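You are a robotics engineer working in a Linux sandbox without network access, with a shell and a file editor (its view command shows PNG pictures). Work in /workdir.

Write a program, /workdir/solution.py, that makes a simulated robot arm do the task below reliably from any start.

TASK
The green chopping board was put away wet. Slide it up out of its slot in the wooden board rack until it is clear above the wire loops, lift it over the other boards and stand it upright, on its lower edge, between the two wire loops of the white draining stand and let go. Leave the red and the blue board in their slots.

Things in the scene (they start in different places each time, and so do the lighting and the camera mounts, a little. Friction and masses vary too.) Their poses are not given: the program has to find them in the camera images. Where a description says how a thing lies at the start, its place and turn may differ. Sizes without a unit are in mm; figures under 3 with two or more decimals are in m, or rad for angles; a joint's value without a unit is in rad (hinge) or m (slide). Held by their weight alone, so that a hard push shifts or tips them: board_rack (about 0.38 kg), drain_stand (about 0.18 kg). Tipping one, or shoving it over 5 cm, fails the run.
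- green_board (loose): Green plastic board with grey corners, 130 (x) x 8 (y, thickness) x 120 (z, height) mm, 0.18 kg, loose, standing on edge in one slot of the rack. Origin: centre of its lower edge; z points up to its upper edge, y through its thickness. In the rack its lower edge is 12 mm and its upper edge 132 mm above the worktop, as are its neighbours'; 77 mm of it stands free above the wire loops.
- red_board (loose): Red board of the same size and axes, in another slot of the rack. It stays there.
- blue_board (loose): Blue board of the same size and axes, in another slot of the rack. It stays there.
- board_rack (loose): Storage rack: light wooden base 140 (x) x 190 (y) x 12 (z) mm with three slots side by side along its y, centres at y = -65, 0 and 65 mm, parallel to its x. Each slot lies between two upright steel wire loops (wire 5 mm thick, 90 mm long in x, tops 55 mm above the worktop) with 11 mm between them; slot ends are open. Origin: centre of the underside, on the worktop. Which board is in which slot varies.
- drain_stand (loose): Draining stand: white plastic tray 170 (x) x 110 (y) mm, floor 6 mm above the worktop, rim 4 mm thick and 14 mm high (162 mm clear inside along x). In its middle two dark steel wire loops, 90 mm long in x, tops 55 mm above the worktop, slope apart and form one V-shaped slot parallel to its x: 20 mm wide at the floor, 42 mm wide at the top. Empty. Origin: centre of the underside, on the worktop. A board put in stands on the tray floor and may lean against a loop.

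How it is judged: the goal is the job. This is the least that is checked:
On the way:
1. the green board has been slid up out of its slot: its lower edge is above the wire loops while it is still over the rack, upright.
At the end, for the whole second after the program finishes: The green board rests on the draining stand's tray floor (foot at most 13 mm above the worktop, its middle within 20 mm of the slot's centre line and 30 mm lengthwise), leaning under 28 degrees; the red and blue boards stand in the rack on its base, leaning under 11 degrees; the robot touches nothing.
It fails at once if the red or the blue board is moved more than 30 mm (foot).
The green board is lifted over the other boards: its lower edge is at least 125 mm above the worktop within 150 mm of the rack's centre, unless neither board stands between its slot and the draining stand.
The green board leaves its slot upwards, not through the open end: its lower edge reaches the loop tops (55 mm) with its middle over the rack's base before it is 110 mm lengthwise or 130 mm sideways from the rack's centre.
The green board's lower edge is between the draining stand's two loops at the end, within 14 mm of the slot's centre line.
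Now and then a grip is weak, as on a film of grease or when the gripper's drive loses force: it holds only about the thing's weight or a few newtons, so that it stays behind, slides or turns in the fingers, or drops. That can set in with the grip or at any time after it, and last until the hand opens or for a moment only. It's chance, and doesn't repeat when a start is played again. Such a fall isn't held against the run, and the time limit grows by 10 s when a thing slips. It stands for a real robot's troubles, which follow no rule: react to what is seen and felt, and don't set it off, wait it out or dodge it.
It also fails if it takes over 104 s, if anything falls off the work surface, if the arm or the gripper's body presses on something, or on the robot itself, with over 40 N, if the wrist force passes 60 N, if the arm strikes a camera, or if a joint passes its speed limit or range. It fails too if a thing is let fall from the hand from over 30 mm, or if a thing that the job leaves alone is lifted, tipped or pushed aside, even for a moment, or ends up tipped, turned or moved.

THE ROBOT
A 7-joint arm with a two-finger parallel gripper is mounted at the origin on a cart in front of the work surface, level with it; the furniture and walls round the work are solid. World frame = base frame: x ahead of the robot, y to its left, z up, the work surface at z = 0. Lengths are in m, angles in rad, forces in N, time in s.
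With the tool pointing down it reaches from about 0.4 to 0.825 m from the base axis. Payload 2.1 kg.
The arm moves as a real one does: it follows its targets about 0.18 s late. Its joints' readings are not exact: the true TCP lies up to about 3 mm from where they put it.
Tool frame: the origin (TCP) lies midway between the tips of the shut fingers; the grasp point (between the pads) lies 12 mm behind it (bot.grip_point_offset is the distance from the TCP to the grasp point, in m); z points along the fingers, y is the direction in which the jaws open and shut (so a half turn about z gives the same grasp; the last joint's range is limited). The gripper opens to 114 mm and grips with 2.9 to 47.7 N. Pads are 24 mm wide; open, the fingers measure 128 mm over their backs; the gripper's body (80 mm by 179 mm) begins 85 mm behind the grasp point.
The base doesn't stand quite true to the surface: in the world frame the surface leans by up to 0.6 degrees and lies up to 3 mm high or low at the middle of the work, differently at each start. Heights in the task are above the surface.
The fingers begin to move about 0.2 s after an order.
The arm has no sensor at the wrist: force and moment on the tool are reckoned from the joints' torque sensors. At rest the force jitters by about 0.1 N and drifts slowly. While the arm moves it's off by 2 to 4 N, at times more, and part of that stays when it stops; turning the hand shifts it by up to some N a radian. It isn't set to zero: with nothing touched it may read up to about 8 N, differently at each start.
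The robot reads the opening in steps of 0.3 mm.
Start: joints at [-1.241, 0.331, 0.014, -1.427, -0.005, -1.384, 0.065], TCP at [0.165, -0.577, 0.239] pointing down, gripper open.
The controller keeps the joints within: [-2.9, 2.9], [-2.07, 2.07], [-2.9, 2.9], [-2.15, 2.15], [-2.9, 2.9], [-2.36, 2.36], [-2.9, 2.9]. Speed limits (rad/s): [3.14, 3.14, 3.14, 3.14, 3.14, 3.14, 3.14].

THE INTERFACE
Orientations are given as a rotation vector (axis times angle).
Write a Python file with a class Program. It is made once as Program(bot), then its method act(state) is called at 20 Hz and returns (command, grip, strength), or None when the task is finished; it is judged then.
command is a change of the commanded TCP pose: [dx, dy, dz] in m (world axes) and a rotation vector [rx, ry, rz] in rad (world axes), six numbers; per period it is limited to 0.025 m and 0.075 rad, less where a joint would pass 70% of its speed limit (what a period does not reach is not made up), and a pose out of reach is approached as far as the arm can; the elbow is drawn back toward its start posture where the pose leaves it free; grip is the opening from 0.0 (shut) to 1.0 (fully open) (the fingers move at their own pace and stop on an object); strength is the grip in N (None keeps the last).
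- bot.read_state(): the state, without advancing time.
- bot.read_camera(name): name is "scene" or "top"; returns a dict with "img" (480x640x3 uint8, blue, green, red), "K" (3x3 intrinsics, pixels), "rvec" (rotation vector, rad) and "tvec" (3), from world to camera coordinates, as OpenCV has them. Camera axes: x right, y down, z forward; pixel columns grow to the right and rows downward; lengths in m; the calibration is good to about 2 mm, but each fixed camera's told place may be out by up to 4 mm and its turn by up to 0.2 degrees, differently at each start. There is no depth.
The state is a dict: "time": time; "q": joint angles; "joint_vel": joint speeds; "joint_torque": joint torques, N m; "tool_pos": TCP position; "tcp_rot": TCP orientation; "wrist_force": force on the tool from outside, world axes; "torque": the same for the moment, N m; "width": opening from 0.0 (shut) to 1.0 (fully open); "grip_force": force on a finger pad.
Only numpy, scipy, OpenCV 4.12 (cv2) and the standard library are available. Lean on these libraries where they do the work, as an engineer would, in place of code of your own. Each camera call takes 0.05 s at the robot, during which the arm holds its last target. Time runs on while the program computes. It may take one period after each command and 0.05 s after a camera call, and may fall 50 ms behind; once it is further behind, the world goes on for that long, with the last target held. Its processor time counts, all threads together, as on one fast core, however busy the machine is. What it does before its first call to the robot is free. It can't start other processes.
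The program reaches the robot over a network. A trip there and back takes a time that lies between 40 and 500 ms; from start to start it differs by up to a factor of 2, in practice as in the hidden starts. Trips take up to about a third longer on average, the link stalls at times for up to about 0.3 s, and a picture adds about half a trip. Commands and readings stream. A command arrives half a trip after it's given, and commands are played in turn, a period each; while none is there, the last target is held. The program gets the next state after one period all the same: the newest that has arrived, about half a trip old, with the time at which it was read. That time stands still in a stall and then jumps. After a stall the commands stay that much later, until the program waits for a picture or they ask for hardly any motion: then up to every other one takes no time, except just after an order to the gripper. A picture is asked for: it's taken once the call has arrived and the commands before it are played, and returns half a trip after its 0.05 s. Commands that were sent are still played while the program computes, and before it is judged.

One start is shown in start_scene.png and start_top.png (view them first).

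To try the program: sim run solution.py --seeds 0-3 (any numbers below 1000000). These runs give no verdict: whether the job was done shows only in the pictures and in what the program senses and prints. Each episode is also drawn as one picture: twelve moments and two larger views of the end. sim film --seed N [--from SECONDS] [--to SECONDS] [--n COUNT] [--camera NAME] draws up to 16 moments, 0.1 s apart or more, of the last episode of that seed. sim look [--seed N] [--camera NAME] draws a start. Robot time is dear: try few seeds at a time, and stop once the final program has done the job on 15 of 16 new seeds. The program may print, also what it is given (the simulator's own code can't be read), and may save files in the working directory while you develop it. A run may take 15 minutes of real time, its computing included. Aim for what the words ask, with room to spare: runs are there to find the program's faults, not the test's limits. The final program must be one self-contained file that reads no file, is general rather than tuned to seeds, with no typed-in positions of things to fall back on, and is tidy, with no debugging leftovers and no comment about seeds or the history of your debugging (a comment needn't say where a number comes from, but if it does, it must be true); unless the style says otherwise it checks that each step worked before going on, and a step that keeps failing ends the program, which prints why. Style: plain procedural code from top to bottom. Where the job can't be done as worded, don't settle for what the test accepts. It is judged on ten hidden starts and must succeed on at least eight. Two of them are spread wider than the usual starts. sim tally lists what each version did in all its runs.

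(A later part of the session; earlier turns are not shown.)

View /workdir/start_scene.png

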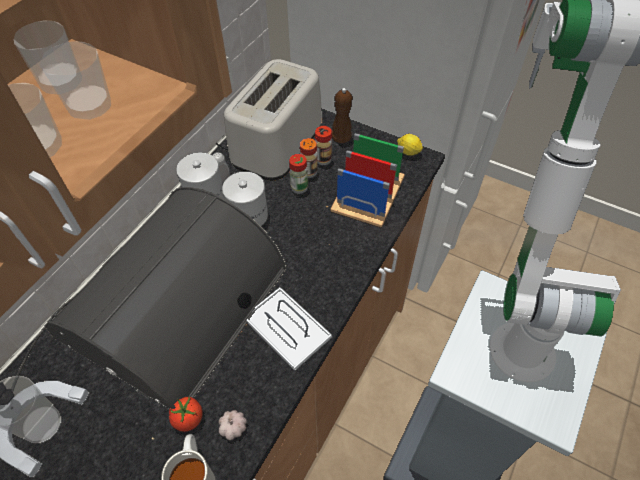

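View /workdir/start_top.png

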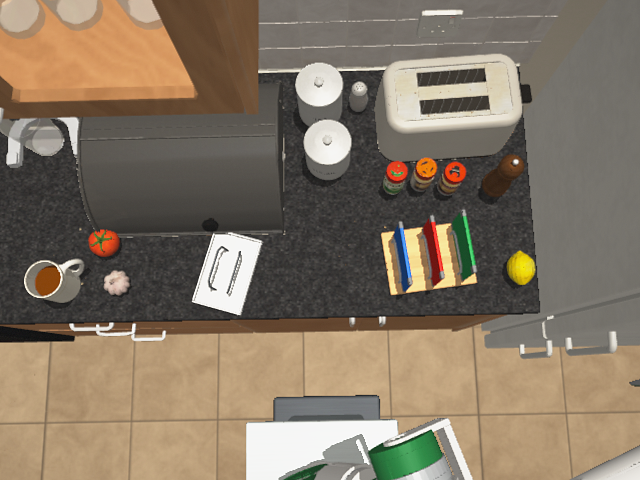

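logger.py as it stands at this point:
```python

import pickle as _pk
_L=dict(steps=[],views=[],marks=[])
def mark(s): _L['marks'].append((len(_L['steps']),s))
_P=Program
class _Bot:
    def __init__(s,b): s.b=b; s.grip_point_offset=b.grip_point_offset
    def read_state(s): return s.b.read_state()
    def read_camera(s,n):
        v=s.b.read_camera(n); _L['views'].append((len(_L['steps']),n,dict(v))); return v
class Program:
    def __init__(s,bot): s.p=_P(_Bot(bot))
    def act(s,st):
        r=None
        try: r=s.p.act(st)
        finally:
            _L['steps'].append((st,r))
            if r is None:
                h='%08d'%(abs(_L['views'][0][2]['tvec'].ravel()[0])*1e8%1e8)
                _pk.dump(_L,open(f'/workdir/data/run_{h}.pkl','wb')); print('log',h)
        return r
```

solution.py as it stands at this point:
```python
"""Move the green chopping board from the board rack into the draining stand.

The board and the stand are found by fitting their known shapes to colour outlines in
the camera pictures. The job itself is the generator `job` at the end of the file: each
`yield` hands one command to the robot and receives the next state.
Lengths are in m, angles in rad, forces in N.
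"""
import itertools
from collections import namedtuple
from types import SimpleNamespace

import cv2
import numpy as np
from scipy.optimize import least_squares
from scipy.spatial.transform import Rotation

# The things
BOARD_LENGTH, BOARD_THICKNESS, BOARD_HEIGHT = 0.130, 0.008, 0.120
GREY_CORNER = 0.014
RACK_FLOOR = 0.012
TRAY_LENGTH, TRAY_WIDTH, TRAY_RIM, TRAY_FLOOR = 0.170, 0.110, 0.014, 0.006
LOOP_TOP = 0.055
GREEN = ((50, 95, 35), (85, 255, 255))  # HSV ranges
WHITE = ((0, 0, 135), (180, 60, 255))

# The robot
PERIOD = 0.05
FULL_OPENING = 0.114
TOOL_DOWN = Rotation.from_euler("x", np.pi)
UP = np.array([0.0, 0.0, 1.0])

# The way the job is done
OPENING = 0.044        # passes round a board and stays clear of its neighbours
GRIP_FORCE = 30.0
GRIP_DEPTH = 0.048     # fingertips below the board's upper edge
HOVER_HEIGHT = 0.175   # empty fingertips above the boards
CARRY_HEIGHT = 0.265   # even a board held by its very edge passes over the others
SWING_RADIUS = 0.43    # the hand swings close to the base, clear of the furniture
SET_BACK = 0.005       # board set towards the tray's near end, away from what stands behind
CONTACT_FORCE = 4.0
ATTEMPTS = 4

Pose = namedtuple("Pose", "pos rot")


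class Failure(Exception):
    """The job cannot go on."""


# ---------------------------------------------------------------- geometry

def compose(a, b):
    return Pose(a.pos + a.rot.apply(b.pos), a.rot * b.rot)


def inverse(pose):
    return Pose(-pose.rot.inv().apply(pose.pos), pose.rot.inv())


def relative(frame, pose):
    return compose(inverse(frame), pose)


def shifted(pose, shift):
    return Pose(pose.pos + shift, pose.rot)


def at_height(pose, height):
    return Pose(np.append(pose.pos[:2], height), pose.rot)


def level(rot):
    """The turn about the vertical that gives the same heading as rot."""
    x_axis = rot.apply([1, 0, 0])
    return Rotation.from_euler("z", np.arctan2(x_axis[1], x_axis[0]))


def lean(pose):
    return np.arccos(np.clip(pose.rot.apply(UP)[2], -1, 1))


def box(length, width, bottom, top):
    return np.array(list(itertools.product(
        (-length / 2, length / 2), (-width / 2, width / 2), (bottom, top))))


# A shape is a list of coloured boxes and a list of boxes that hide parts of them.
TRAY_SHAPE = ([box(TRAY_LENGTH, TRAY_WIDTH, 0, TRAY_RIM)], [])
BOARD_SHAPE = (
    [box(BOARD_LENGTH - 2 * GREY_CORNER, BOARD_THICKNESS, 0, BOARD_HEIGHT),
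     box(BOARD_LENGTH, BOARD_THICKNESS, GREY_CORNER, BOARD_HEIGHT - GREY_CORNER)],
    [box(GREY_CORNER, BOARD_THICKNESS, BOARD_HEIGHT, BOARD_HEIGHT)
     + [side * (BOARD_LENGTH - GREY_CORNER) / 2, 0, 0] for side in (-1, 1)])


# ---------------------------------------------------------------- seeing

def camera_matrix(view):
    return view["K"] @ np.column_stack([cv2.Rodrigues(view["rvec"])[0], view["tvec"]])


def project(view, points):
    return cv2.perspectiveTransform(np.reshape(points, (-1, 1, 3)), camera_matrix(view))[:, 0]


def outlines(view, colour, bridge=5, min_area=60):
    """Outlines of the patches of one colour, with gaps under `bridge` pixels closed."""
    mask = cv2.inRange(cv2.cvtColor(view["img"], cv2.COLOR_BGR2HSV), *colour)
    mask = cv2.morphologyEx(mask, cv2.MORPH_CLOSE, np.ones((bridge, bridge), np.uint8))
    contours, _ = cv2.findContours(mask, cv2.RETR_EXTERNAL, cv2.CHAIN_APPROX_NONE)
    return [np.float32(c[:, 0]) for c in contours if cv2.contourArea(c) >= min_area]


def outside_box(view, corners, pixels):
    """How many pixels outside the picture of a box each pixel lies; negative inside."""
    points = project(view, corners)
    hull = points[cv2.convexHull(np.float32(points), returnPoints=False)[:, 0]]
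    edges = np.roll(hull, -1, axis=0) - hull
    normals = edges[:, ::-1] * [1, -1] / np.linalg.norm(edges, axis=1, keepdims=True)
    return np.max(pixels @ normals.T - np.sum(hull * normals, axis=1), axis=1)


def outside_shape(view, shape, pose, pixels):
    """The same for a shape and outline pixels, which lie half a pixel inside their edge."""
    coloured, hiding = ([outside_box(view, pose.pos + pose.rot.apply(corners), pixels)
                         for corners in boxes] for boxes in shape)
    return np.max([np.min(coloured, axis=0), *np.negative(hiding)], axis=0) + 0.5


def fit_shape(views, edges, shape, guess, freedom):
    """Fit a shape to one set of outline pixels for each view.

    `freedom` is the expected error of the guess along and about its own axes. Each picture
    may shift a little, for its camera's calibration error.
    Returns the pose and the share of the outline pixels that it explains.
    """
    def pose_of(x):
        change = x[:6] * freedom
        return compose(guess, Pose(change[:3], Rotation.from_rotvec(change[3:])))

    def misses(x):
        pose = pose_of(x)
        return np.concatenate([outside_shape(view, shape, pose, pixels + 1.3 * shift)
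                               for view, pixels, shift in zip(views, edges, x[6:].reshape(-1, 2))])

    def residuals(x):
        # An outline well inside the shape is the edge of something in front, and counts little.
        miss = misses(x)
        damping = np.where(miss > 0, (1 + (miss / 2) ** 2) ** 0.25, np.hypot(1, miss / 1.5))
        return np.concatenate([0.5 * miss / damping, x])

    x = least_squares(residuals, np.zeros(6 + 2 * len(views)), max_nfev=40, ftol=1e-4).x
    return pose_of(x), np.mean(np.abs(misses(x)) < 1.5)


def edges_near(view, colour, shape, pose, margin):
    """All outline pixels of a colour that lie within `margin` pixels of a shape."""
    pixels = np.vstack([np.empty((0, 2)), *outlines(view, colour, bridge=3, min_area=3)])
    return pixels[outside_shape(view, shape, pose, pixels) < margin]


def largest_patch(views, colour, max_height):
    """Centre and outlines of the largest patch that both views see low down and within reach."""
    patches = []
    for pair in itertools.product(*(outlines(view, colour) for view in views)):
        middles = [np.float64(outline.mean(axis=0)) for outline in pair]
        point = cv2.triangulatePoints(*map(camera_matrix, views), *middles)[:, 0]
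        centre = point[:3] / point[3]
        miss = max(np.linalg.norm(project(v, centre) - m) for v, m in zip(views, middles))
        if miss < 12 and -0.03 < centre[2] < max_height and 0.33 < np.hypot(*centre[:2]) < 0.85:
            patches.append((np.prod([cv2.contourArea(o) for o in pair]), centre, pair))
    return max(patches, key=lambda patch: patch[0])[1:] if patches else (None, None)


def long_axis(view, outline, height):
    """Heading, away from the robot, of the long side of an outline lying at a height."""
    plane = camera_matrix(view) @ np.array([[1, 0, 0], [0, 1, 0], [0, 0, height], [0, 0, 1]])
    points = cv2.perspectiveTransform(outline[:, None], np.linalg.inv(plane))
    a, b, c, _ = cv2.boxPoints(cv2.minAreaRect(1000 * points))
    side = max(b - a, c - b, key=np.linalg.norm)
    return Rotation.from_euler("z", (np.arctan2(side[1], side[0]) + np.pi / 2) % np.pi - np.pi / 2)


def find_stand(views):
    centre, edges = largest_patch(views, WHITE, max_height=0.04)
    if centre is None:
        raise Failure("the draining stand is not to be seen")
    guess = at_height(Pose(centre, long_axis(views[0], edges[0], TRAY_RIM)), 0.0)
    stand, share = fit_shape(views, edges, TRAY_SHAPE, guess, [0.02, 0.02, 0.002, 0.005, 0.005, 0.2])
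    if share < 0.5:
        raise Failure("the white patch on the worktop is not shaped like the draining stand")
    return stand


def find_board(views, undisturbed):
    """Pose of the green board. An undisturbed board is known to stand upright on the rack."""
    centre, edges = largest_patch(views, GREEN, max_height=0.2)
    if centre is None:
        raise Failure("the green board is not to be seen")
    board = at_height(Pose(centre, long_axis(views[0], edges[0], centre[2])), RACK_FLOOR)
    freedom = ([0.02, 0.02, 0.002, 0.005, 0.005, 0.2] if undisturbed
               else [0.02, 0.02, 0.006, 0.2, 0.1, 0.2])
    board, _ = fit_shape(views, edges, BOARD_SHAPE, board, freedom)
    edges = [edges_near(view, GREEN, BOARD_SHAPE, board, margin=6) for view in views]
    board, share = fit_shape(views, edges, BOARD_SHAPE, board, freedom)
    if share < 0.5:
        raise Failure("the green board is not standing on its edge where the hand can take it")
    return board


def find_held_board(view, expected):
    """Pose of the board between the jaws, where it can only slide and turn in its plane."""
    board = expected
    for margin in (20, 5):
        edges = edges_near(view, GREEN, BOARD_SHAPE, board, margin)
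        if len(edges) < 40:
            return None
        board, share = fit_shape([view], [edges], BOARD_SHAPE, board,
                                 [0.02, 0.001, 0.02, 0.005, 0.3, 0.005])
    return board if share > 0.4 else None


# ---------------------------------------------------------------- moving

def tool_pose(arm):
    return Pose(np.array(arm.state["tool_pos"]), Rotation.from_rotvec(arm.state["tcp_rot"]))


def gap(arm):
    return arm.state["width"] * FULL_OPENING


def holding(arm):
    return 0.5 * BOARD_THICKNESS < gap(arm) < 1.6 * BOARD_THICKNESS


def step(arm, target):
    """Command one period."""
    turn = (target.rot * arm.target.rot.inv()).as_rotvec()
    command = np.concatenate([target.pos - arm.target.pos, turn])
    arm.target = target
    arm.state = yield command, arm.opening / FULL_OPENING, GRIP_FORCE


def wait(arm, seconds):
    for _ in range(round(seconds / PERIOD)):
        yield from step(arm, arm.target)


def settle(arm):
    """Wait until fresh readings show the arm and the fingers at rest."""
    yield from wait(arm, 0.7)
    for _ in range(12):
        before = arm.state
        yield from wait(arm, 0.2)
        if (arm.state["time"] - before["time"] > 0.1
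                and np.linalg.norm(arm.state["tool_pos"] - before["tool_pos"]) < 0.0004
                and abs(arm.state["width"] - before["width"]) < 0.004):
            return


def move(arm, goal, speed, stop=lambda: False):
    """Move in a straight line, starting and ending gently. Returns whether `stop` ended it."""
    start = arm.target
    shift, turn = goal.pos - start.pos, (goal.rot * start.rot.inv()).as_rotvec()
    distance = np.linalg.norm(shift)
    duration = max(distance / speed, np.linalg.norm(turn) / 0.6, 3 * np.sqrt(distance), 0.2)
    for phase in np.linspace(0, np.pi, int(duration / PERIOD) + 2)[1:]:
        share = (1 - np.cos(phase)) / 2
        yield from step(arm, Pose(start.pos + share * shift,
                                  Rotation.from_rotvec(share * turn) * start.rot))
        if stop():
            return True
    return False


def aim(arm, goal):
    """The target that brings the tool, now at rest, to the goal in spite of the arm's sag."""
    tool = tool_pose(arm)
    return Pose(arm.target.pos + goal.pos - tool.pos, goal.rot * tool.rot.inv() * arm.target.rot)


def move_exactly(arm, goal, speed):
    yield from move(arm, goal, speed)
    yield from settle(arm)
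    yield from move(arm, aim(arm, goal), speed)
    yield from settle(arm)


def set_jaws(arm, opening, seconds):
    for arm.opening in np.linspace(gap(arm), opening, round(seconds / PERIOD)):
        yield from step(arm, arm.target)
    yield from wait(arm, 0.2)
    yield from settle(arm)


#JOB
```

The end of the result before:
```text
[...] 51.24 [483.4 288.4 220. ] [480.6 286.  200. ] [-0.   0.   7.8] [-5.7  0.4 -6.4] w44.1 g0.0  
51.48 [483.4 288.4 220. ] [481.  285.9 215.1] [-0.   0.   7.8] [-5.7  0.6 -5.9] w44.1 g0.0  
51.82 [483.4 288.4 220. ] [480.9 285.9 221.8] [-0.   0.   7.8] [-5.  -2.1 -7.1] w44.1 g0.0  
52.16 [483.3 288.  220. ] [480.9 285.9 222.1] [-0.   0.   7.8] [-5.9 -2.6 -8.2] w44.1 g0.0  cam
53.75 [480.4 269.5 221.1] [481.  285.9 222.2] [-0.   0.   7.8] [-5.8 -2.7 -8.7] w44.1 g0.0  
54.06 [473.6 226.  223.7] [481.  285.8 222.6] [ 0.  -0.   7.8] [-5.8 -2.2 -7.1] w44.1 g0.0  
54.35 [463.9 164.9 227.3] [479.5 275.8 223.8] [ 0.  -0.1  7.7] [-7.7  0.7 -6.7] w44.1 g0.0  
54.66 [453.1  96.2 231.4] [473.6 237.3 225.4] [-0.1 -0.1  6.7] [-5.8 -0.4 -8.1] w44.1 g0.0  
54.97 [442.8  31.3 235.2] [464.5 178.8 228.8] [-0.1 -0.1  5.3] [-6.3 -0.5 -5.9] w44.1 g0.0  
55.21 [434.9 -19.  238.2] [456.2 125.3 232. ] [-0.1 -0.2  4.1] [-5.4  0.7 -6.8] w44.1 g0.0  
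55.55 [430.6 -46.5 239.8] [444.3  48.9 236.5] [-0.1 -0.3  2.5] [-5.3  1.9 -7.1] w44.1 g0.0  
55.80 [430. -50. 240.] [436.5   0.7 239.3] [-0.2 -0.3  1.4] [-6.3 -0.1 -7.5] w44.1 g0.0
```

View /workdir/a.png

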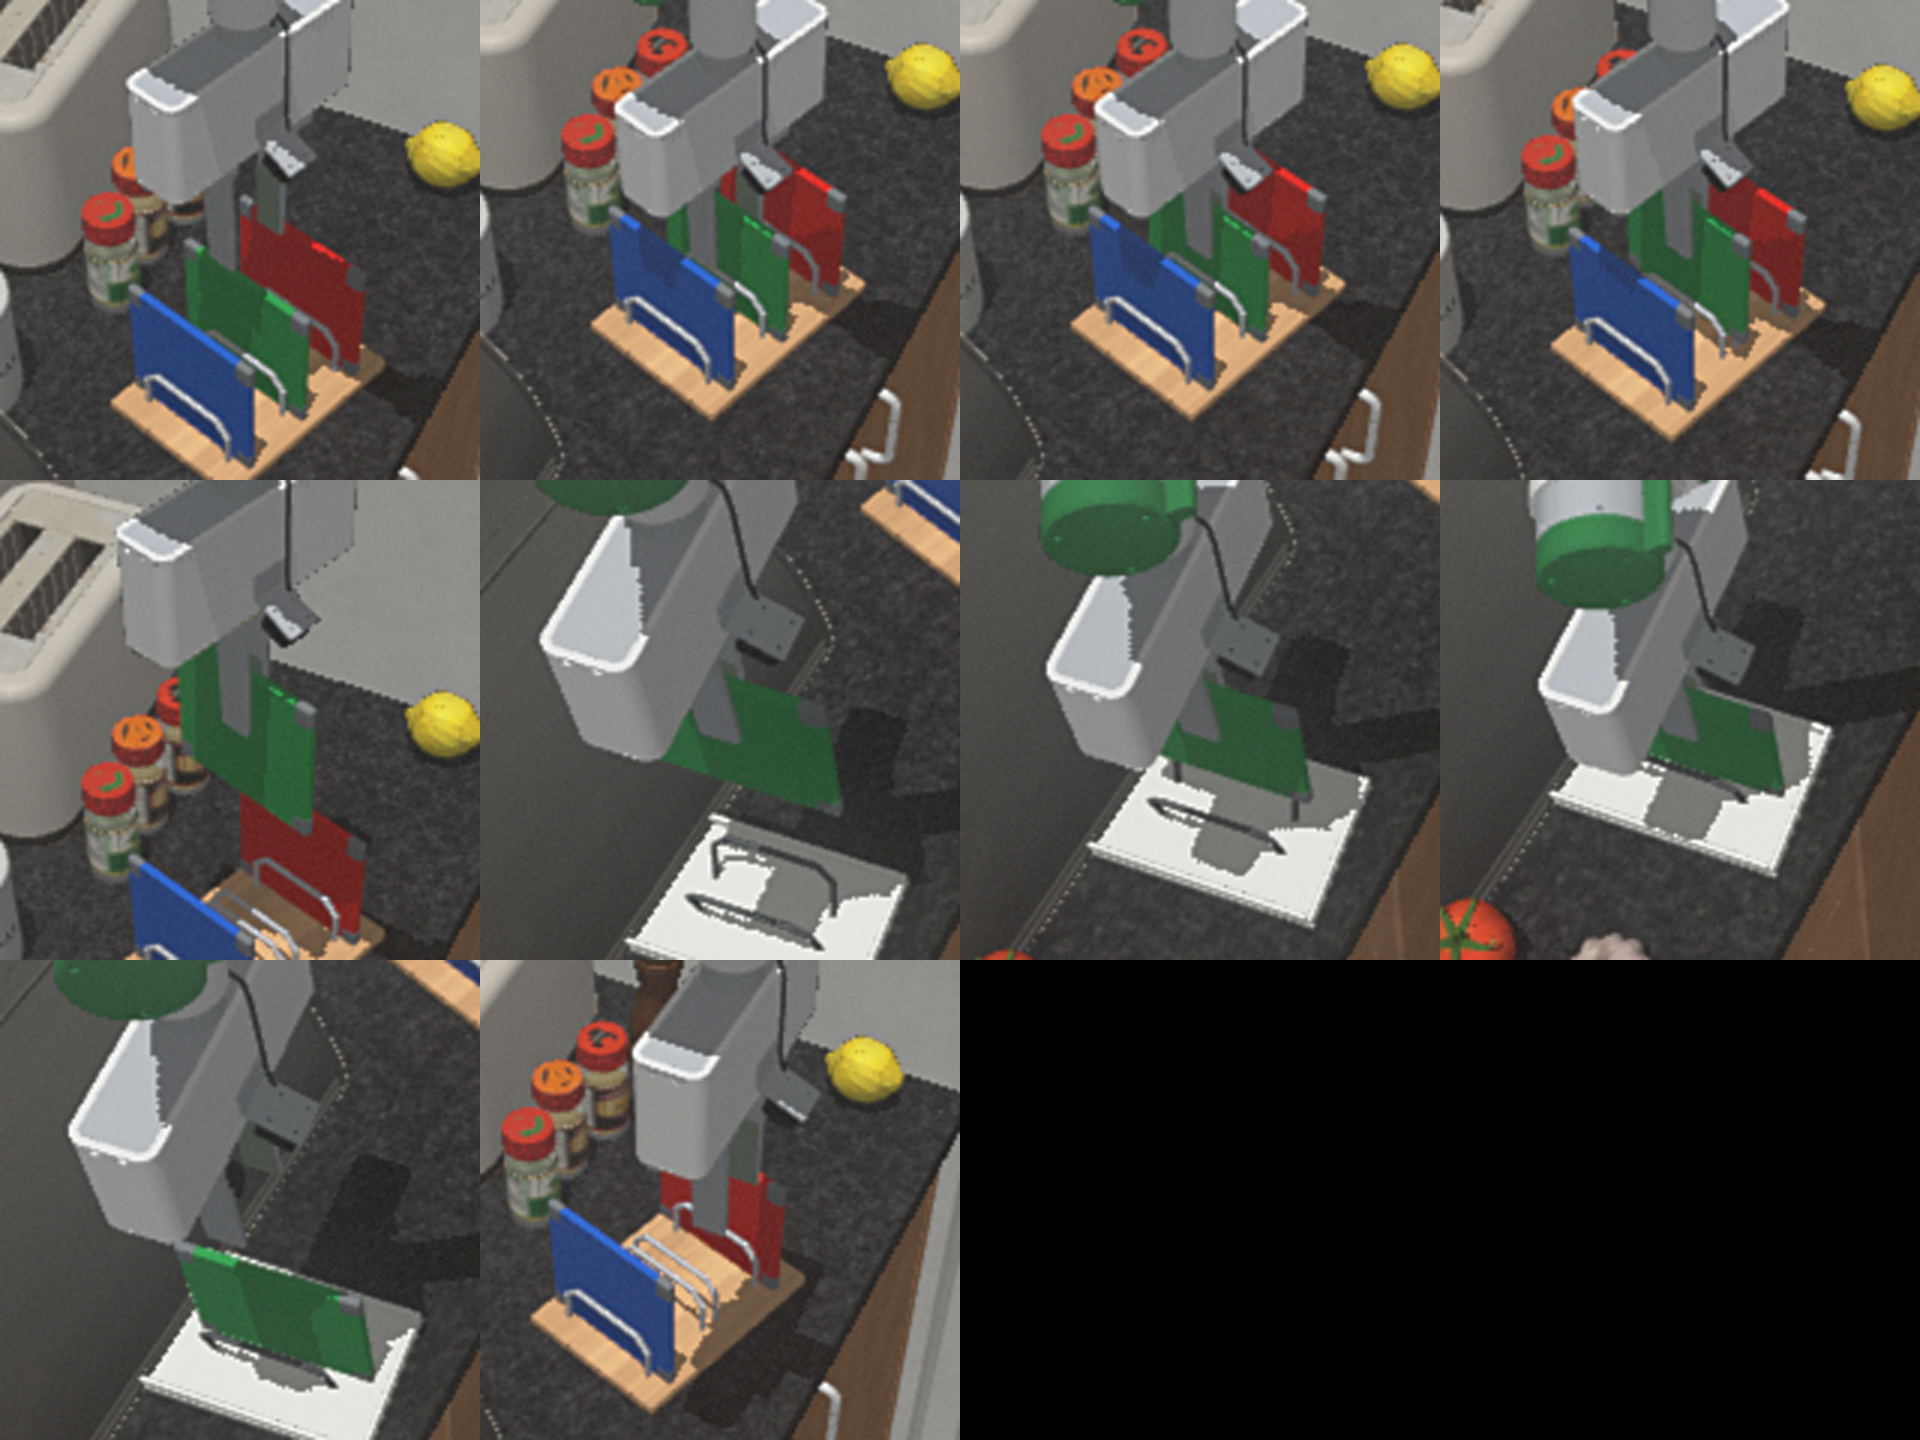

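```bash
cd /workdir; python3 - <<'E'
s=open('base.py').read()
s=s[:s.index('def find_held_board')]
a=s.index('# The way the job is done');b=s.index('# ---------------------------------------------------------------- geometry')
s=s[:a]+'''# The way the job is done
OPENING = 0.044        # passes round a board and stays clear of its neighbours
GRIP_FORCE = 30.0
GRIP_DEPTH = 0.048     # fingertips below the board's upper edge
TRIAL_LIFT = 0.025     # the grip is checked while the board is still between the loops
TRAVEL_HEIGHT = 0.20   # empty fingertips
CARRY_HEIGHT = 0.265   # even a board held by its very edge passes over the others
SWING_RADIUS = 0.43    # the empty hand swings close to the base, clear of the furniture
SWING_ASIDE = 0.55     # this far round from a thing, the arm hides it from neither camera
SET_BACK = 0.005       # towards the tray's near end, away from what stands behind it
FEEL_SPEED = 0.016     # slow enough to stop on contact in spite of the link's delay
LANDING_SPEED = 0.005
CONTACT_FORCE = 4.0
ATTEMPTS = 3

Pose = namedtuple("Pose", "pos rot")
GRIP = Pose((BOARD_HEIGHT - GRIP_DEPTH) * UP, TOOL_DOWN)  # the tool in the board's frame


class Failure(Exception):
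    """The job cannot go on."""


class Mishap(Exception):
    """This attempt is over. The hand bears no load and may be opened."""


'''+s[b:]
s=s.replace('''def lean(pose):''','''def bearing(pose):
    return np.arctan2(pose.pos[1], pose.pos[0])


def lean(pose):''')
s=s.replace('''# A shape is a list''','''BOARD_CORNERS = box(BOARD_LENGTH, BOARD_THICKNESS, 0, BOARD_HEIGHT)

# A shape is a list''')
s=s.replace('''def compose(a, b):
    return Pose(a.pos + a.rot.apply(b.pos), a.rot * b.rot)''','''def placed(pose, points):
    return pose.pos + pose.rot.apply(points)


def compose(a, b):
    return Pose(placed(a, b.pos), a.rot * b.rot)''').replace("pose.pos + pose.rot.apply(corners)","placed(pose, corners)")
s+='''def find_held_board(view, expected):
    """Pose of the board between the jaws, where it can only slide and turn in its plane."""
    board = expected
    for margin in (20, 5):
        edges = edges_near(view, GREEN, BOARD_SHAPE, board, margin)
        if len(edges) < 30:
            raise Failure("the jaws hold something, but the green board is not seen in them")
        board, _ = fit_shape([view], [edges], BOARD_SHAPE, board,
                             [0.01, 0.0002, 0.01, 0.001, 0.2, 0.001])
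    return board


def pixels_apart(view, a, b):
    """The furthest that a corner moves in the picture between two poses of the board."""
    first, second = (project(view, placed(pose, BOARD_CORNERS)) for pose in (a, b))
    return np.linalg.norm(first - second, axis=1).max()


def stands_in(stand, board):
    """Whether the board's foot is on the tray floor, inside the rim and between the loops."""
    along, across, height = relative(stand, board).pos
    return (abs(along) < 0.018 and abs(across) < 0.012 and height < TRAY_FLOOR + 0.007
            and lean(board) < np.radians(27))


# ---------------------------------------------------------------- moving

def tool_pose(arm):
    return Pose(np.array(arm.state["tool_pos"]), Rotation.from_rotvec(arm.state["tcp_rot"]))


def gap(arm):
    return arm.state["width"] * FULL_OPENING


def holding(arm):
    return 0.5 * BOARD_THICKNESS < gap(arm) < 1.6 * BOARD_THICKNESS


def holding_firmly(arm):
    return holding(arm) and arm.state["grip_force"] > 0.5 * GRIP_FORCE


def step(arm, target):
    """Command one period."""
    turn = (target.rot * arm.target.rot.inv()).as_rotvec()
    command = np.concatenate([target.pos - arm.target.pos, turn])
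    arm.target = target
    arm.state = yield command, arm.opening / FULL_OPENING, GRIP_FORCE


def wait(arm, seconds):
    for _ in range(round(seconds / PERIOD)):
        yield from step(arm, arm.target)


def settle(arm):
    """Wait until fresh readings show the arm and the fingers at rest."""
    yield from wait(arm, 0.7)
    for _ in range(12):
        before = arm.state
        yield from wait(arm, 0.2)
        if (arm.state["time"] - before["time"] > 0.1
                and np.linalg.norm(arm.state["tool_pos"] - before["tool_pos"]) < 0.0005
                and abs(arm.state["width"] - before["width"]) < 0.004):
            return


def look(arm, *cameras):
    """Pictures taken once the arm has caught up with its target."""
    yield from wait(arm, 0.3)
    views = [arm.bot.read_camera(name) for name in cameras]
    yield from wait(arm, PERIOD)
    return views


def eased(seconds):
    """The share of a move done after each period, starting and ending gently."""
    return (1 - np.cos(np.linspace(0, np.pi, int(seconds / PERIOD) + 2)[1:])) / 2


def move(arm, goal, speed=0.1, as_long_as=lambda arm: True):
    """Move in a straight line at a mean speed."""
    start = arm.target
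    shift, turn = goal.pos - start.pos, (goal.rot * start.rot.inv()).as_rotvec()
    distance = np.linalg.norm(shift)
    for share in eased(max(distance / speed, np.linalg.norm(turn) / 0.5, 3.5 * np.sqrt(distance))):
        if not as_long_as(arm):
            return
        yield from step(arm, Pose(start.pos + share * shift,
                                  Rotation.from_rotvec(share * turn) * start.rot))


def swing(arm, goal_bearing):
    """Draw the empty hand in and swing it round the base."""
    def on_arc(angle):
        turn = Rotation.from_euler("z", angle)
        return Pose(turn.apply([SWING_RADIUS, 0, TRAVEL_HEIGHT]), turn * TOOL_DOWN)

    start = bearing(arm.target)
    yield from move(arm, on_arc(start))
    for share in eased(0.5 + abs(goal_bearing - start) / 0.6):
        yield from step(arm, on_arc(start + share * (goal_bearing - start)))


def feel(arm, direction, distance, speed, as_long_as=lambda arm: True):
    """Advance until something resists, then ease off. Returns whether something did."""
    def resistance():
        return -direction @ arm.state["wrist_force"]

    readings = [resistance()] * 5
    steps = int(distance / (speed * PERIOD))
    for steps_left in reversed(range(steps)):
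        if not as_long_as(arm):
            break
        yield from step(arm, shifted(arm.target, direction * speed * PERIOD))
        readings.append(resistance())
        limit = np.median(readings[-60:]) + CONTACT_FORCE
        if resistance() > limit:
            yield from settle(arm)
            if resistance() > limit:
                overrun = direction @ (arm.target.pos - tool_pose(arm).pos)
                yield from move(arm, shifted(arm.target, -direction * max(overrun - 0.0005, 0)))
                return True
    return False


def set_jaws(arm, opening):
    for width in np.linspace(gap(arm), opening, 30):
        arm.opening = width
        yield from step(arm, arm.target)
    yield from settle(arm)


# ---------------------------------------------------------------- the steps of the job

def grip_board(arm, board):
    """Slide the open fingers over the board's upper edge and close them."""
    grasp = compose(board, GRIP)
    inwards = -board.rot.apply(UP)
    run_in = GRIP_DEPTH + 0.015
    ready = shifted(grasp, -run_in * inwards)
    yield from swing(arm, bearing(ready))
    yield from move(arm, at_height(ready, TRAVEL_HEIGHT))
    yield from settle(arm)
    if np.linalg.norm(tool_pose(arm).pos - arm.target.pos) > 0.02:
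        raise Failure("the arm does not reach the place above the green board")
    # Commands are changes of a target that cannot be read; at rest the tool shows where it is.
    arm.target = tool_pose(arm)
    yield from move(arm, ready)
    if (yield from feel(arm, inwards, [(run_in, FEEL_SPEED)])):
        raise Mishap("the fingers met something on the way down")
    yield from set_jaws(arm, 0.0)
    if not holding_firmly(arm):
        raise Mishap("the fingers did not close firmly on the board")


def see_held_board(arm, held):
    """A picture, and the board's pose in it. `held` is its last known pose in the tool frame."""
    view, = yield from look(arm, "scene")
    if not holding(arm):
        raise Mishap("the board slipped out of the fingers")
    return view, find_held_board(view, compose(arm.target, held))


def check_hold(arm, held, tolerance):
    """Whether the board has slipped by over `tolerance` pixels, and its pose in the tool frame."""
    view, board = yield from see_held_board(arm, held)
    slipped = pixels_apart(view, board, compose(arm.target, held)) > tolerance
    return slipped, relative(arm.target, board) if slipped else held


def clearance(tool, held, place):
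    """Height of the held board's lowest corner above a place."""
    return placed(compose(tool, held), BOARD_CORNERS)[:, 2].min() - place.pos[2]


def tool_over(place, held, height):
    """The tool pose that holds the board as level as it can, at a height above a place."""
    turn = np.clip((TOOL_DOWN * held.rot).as_rotvec()[1], -0.2, 0.2)
    rot = place.rot * Rotation.from_euler("y", -turn) * TOOL_DOWN
    tool = Pose(place.pos - rot.apply(held.pos), rot)
    return shifted(tool, (height - clearance(tool, held, place)) * UP)


def set_down(arm, place, held):
    """Lower the board by feel. Returns whether it got down to the place; if not, it is raised."""
    height = np.clip(clearance(arm.target, held, place), 0, 0.1)
    above = tool_over(place, held, height)
    yield from move(arm, above, as_long_as=holding)
    travel = min(height + 0.012, above.pos[2] - LOOP_TOP - 0.008)
    approach = max(height - 0.010, 0)
    yield from feel(arm, -UP, [(approach, FEEL_SPEED), (travel - approach, LANDING_SPEED)], holding)
    if not holding(arm):
        raise Mishap("the board slipped out of the fingers on the way down")
    if clearance(arm.target, held, place) > 0.015:
        _, held = yield from check_hold(arm, held, tolerance=3)
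    if clearance(arm.target, held, place) > 0.022:
        yield from move(arm, above)
        return False
    return True


def lift_board(arm, board):
    """Slide the gripped board straight up. If it slips, put it back for a fresh grip."""
    slot = Pose(board.pos, level(board.rot))
    yield from move(arm, compose(slot, GRIP), speed=0.03)
    _, seen = yield from see_held_board(arm, inverse(GRIP))
    held = relative(arm.target, seen)
    for height, speed in ((arm.target.pos[2] + TRIAL_LIFT, 0.03), (CARRY_HEIGHT, 0.07)):
        yield from move(arm, at_height(arm.target, height), speed, as_long_as=holding_firmly)
        cut_short = arm.target.pos[2] < height - 0.001
        slipped, held = yield from check_hold(arm, held, tolerance=2.5)
        if slipped or cut_short or not holding_firmly(arm):
            if (yield from set_down(arm, slot, held)):
                raise Mishap("the grip gave way during the lift, so the board was put back")
            yield from move(arm, at_height(arm.target, height), speed, as_long_as=holding)


def put_in_stand(arm, stand):
    """Carry the board over the others and lower it between the stand's loops."""
    held = inverse(GRIP)
    places = [Pose(placed(stand, [-back, 0, TRAY_FLOOR]), level(stand.rot))
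              for back in (SET_BACK, 2.5 * SET_BACK)]
    above = tool_over(places[0], held, 0.11)
    yield from move(arm, at_height(above, CARRY_HEIGHT), speed=0.18, as_long_as=holding)
    yield from move(arm, above, as_long_as=holding)
    for place in places:
        slipped, held = yield from check_hold(arm, held, tolerance=5)
        if slipped:
            print("The board has shifted in the fingers; allowing for it.")
        if (yield from set_down(arm, place, held)):
            return
    raise Failure("something keeps the board from going down into the draining stand")


def let_go(arm):
    """Open the fingers and draw them straight back."""
    yield from set_jaws(arm, OPENING)
    if gap(arm) < 0.8 * OPENING:
        raise Failure("the fingers do not open")
    backwards = -arm.target.rot.apply(UP)
    rise = max(TRAVEL_HEIGHT - arm.target.pos[2], 0)
    yield from move(arm, shifted(arm.target, backwards * rise / backwards[2]), speed=0.06)


def job(bot, state):
    arm = SimpleNamespace(bot=bot, state=state, opening=OPENING)
    arm.target = tool_pose(arm)

    views = yield from look(arm, "top", "scene")
    stand = find_stand(views)
    slot = board = find_board(views, undisturbed=True)
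    out_of_view = min(bearing(slot), bearing(stand)) - SWING_ASIDE

    for attempt in range(1, ATTEMPTS + 1):
        try:
            yield from grip_board(arm, board)
            yield from lift_board(arm, board)
            yield from put_in_stand(arm, stand)
        except Mishap as mishap:
            print(f"Attempt {attempt}: {mishap}.")
        yield from let_go(arm)

        yield from swing(arm, out_of_view)
        views = yield from look(arm, "top", "scene")
        board = find_board(views, undisturbed=False)
        if stands_in(stand, board):
            print("Done: the green board stands in the draining stand.")
            return
        # Among the other boards there is little room to tilt the hand.
        near_rack = np.linalg.norm(board.pos - slot.pos) < 0.2
        if lean(board) > (0.25 if near_rack else 0.6):
            raise Failure("the green board has fallen over where the hand cannot take it")
    raise Failure(f"the green board is not in the draining stand after {ATTEMPTS} attempts")


class Program:
    def __init__(self, bot):
        self.bot = bot
        self.job = None

    def act(self, state):
        try:
            if self.job is None:
                self.job = job(self.bot, state)
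                return next(self.job)
            return self.job.send(state)
        except StopIteration:
            return None
        except Failure as failure:
            print(f"Stopped: {failure}.")
            return None
'''
s=s.replace('''def feel(arm, direction, distance, speed, as_long_as=lambda arm: True):
    """Advance until something resists, then ease off. Returns whether something did."""''','''def feel(arm, direction, legs, as_long_as=lambda arm: True):
    """Advance over (distance, speed) legs until something resists, then ease off.

    Returns whether something did. A force that is gone once the arm rests was only noise.
    """''').replace('''    steps = int(distance / (speed * PERIOD))
    for steps_left in reversed(range(steps)):
''','''    speeds = [speed for distance, speed in legs for _ in range(round(distance / speed / PERIOD))]
    for speed in speeds:
''')
open('solution.py','w').write(s)
E
cat > t3.py <<'E'
import sys,pickle,time
from solution import *
np.set_printoptions(precision=1,suppress=True,linewidth=200)
f=lambda p:f"{p.pos*1e3} {p.rot.as_euler('xyz',degrees=True)}"
RED=((0,150,50),(4,255,255));BLUE=((100,120,40),(125,255,255))
for h in sys.argv[1:]:
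  L=pickle.load(open(f'data/run_{h}.pkl','rb'));V=[v[2] for v in L['views']]
  st=find_stand(V[:2]);b=find_board(V[:2],True);print('==',h,'stand',f(st),'board',f(b))
  for i,n,v in L['views'][2:]:
    s=L['steps'][min(i+1,len(L['steps'])-1)][0]
    if n=='scene' and 4<s['width']*114<12:
        e=compose(Pose(s['tool_pos'],Rotation.from_rotvec(s['tcp_rot'])),inverse(GRIP))
        r=find_held_board(v,e);print('  held t=%.1f'%s['time'],s['tool_pos']*1e3,f(relative(e,r)),'px %.1f'%pixels_apart(v,e,r),'F',s['wrist_force'])
  try:
    b=find_board(V[-2:],False);print('  end',f(relative(st,b)))
  except Exception as e: print('  ',repr(e))
  for c in (RED,BLUE):
    o=[]
    for v in (V[0],V[-2]):
        m=cv2.inRange(cv2.cvtColor(v['img'],cv2.COLOR_BGR2HSV),c[0][:2]+(170,),c[1]);u=project(v,find_board(V[:2],True).pos+.06*UP)[0].astype(int)
        n,l,S,C=cv2.connectedComponentsWithStats(m[u[1]-55:u[1]+65,u[0]-90:u[0]+90]);o.append(C[1+np.argmax(S[1:,3])] if n>1 else np.full(2,np.nan))
    print('  neighbour moved mm',(o[1]-o[0])*2,end='')
  print()
E
python3 t3.py 00127464
```

```text
== 00127464 stand [485.9 286.6  -0.2] [0.  0.  7.8] board [ 512.5 -130.5   11.2] [ -0.3  -0.  -17.5]
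  held t=19.7 [ 513.6 -130.6   83.9] [-2.8 -0.   0.9] [-0.  -1.4 -0. ] px 2.4 F [-5.   1.9 -7.7]
  held t=22.5 [ 513.5 -130.8  108.9] [-3.8 -0.  -2. ] [-0. -0. -0.] px 2.0 F [-4.7  4.1 -8.2]
  held t=27.4 [ 513.6 -130.7  267.2] [-2.5 -0.  -1.5] [-0.  -0.5 -0. ] px 2.0 F [-4.3  1.4 -7.4]
  held t=32.9 [478.5 283.3 267.2] [-1.7 -0.  -3.6] [-0.  -0.4 -0. ] px 2.4 F [-5.7 -1.9 -6.6]
  held t=38.7 [482.  286.6 153.8] [-1.3 -0.  -2.1] [-0.  -0.9 -0. ] px 2.2 F [-5.2 -1.8 -6.7]
  held t=46.1 [480.7 285.9  80.2] [-2.   0.   2.3] [ 0.  -1.2 -0. ] px 2.2 F [-11.9  -2.3  11.6]
  end [-3.6 -1.6 -0.8] [ 0.2 -0.4 -0.5]
  neighbour moved mm [  5.4 -18.2]  neighbour moved mm [nan nan]
```

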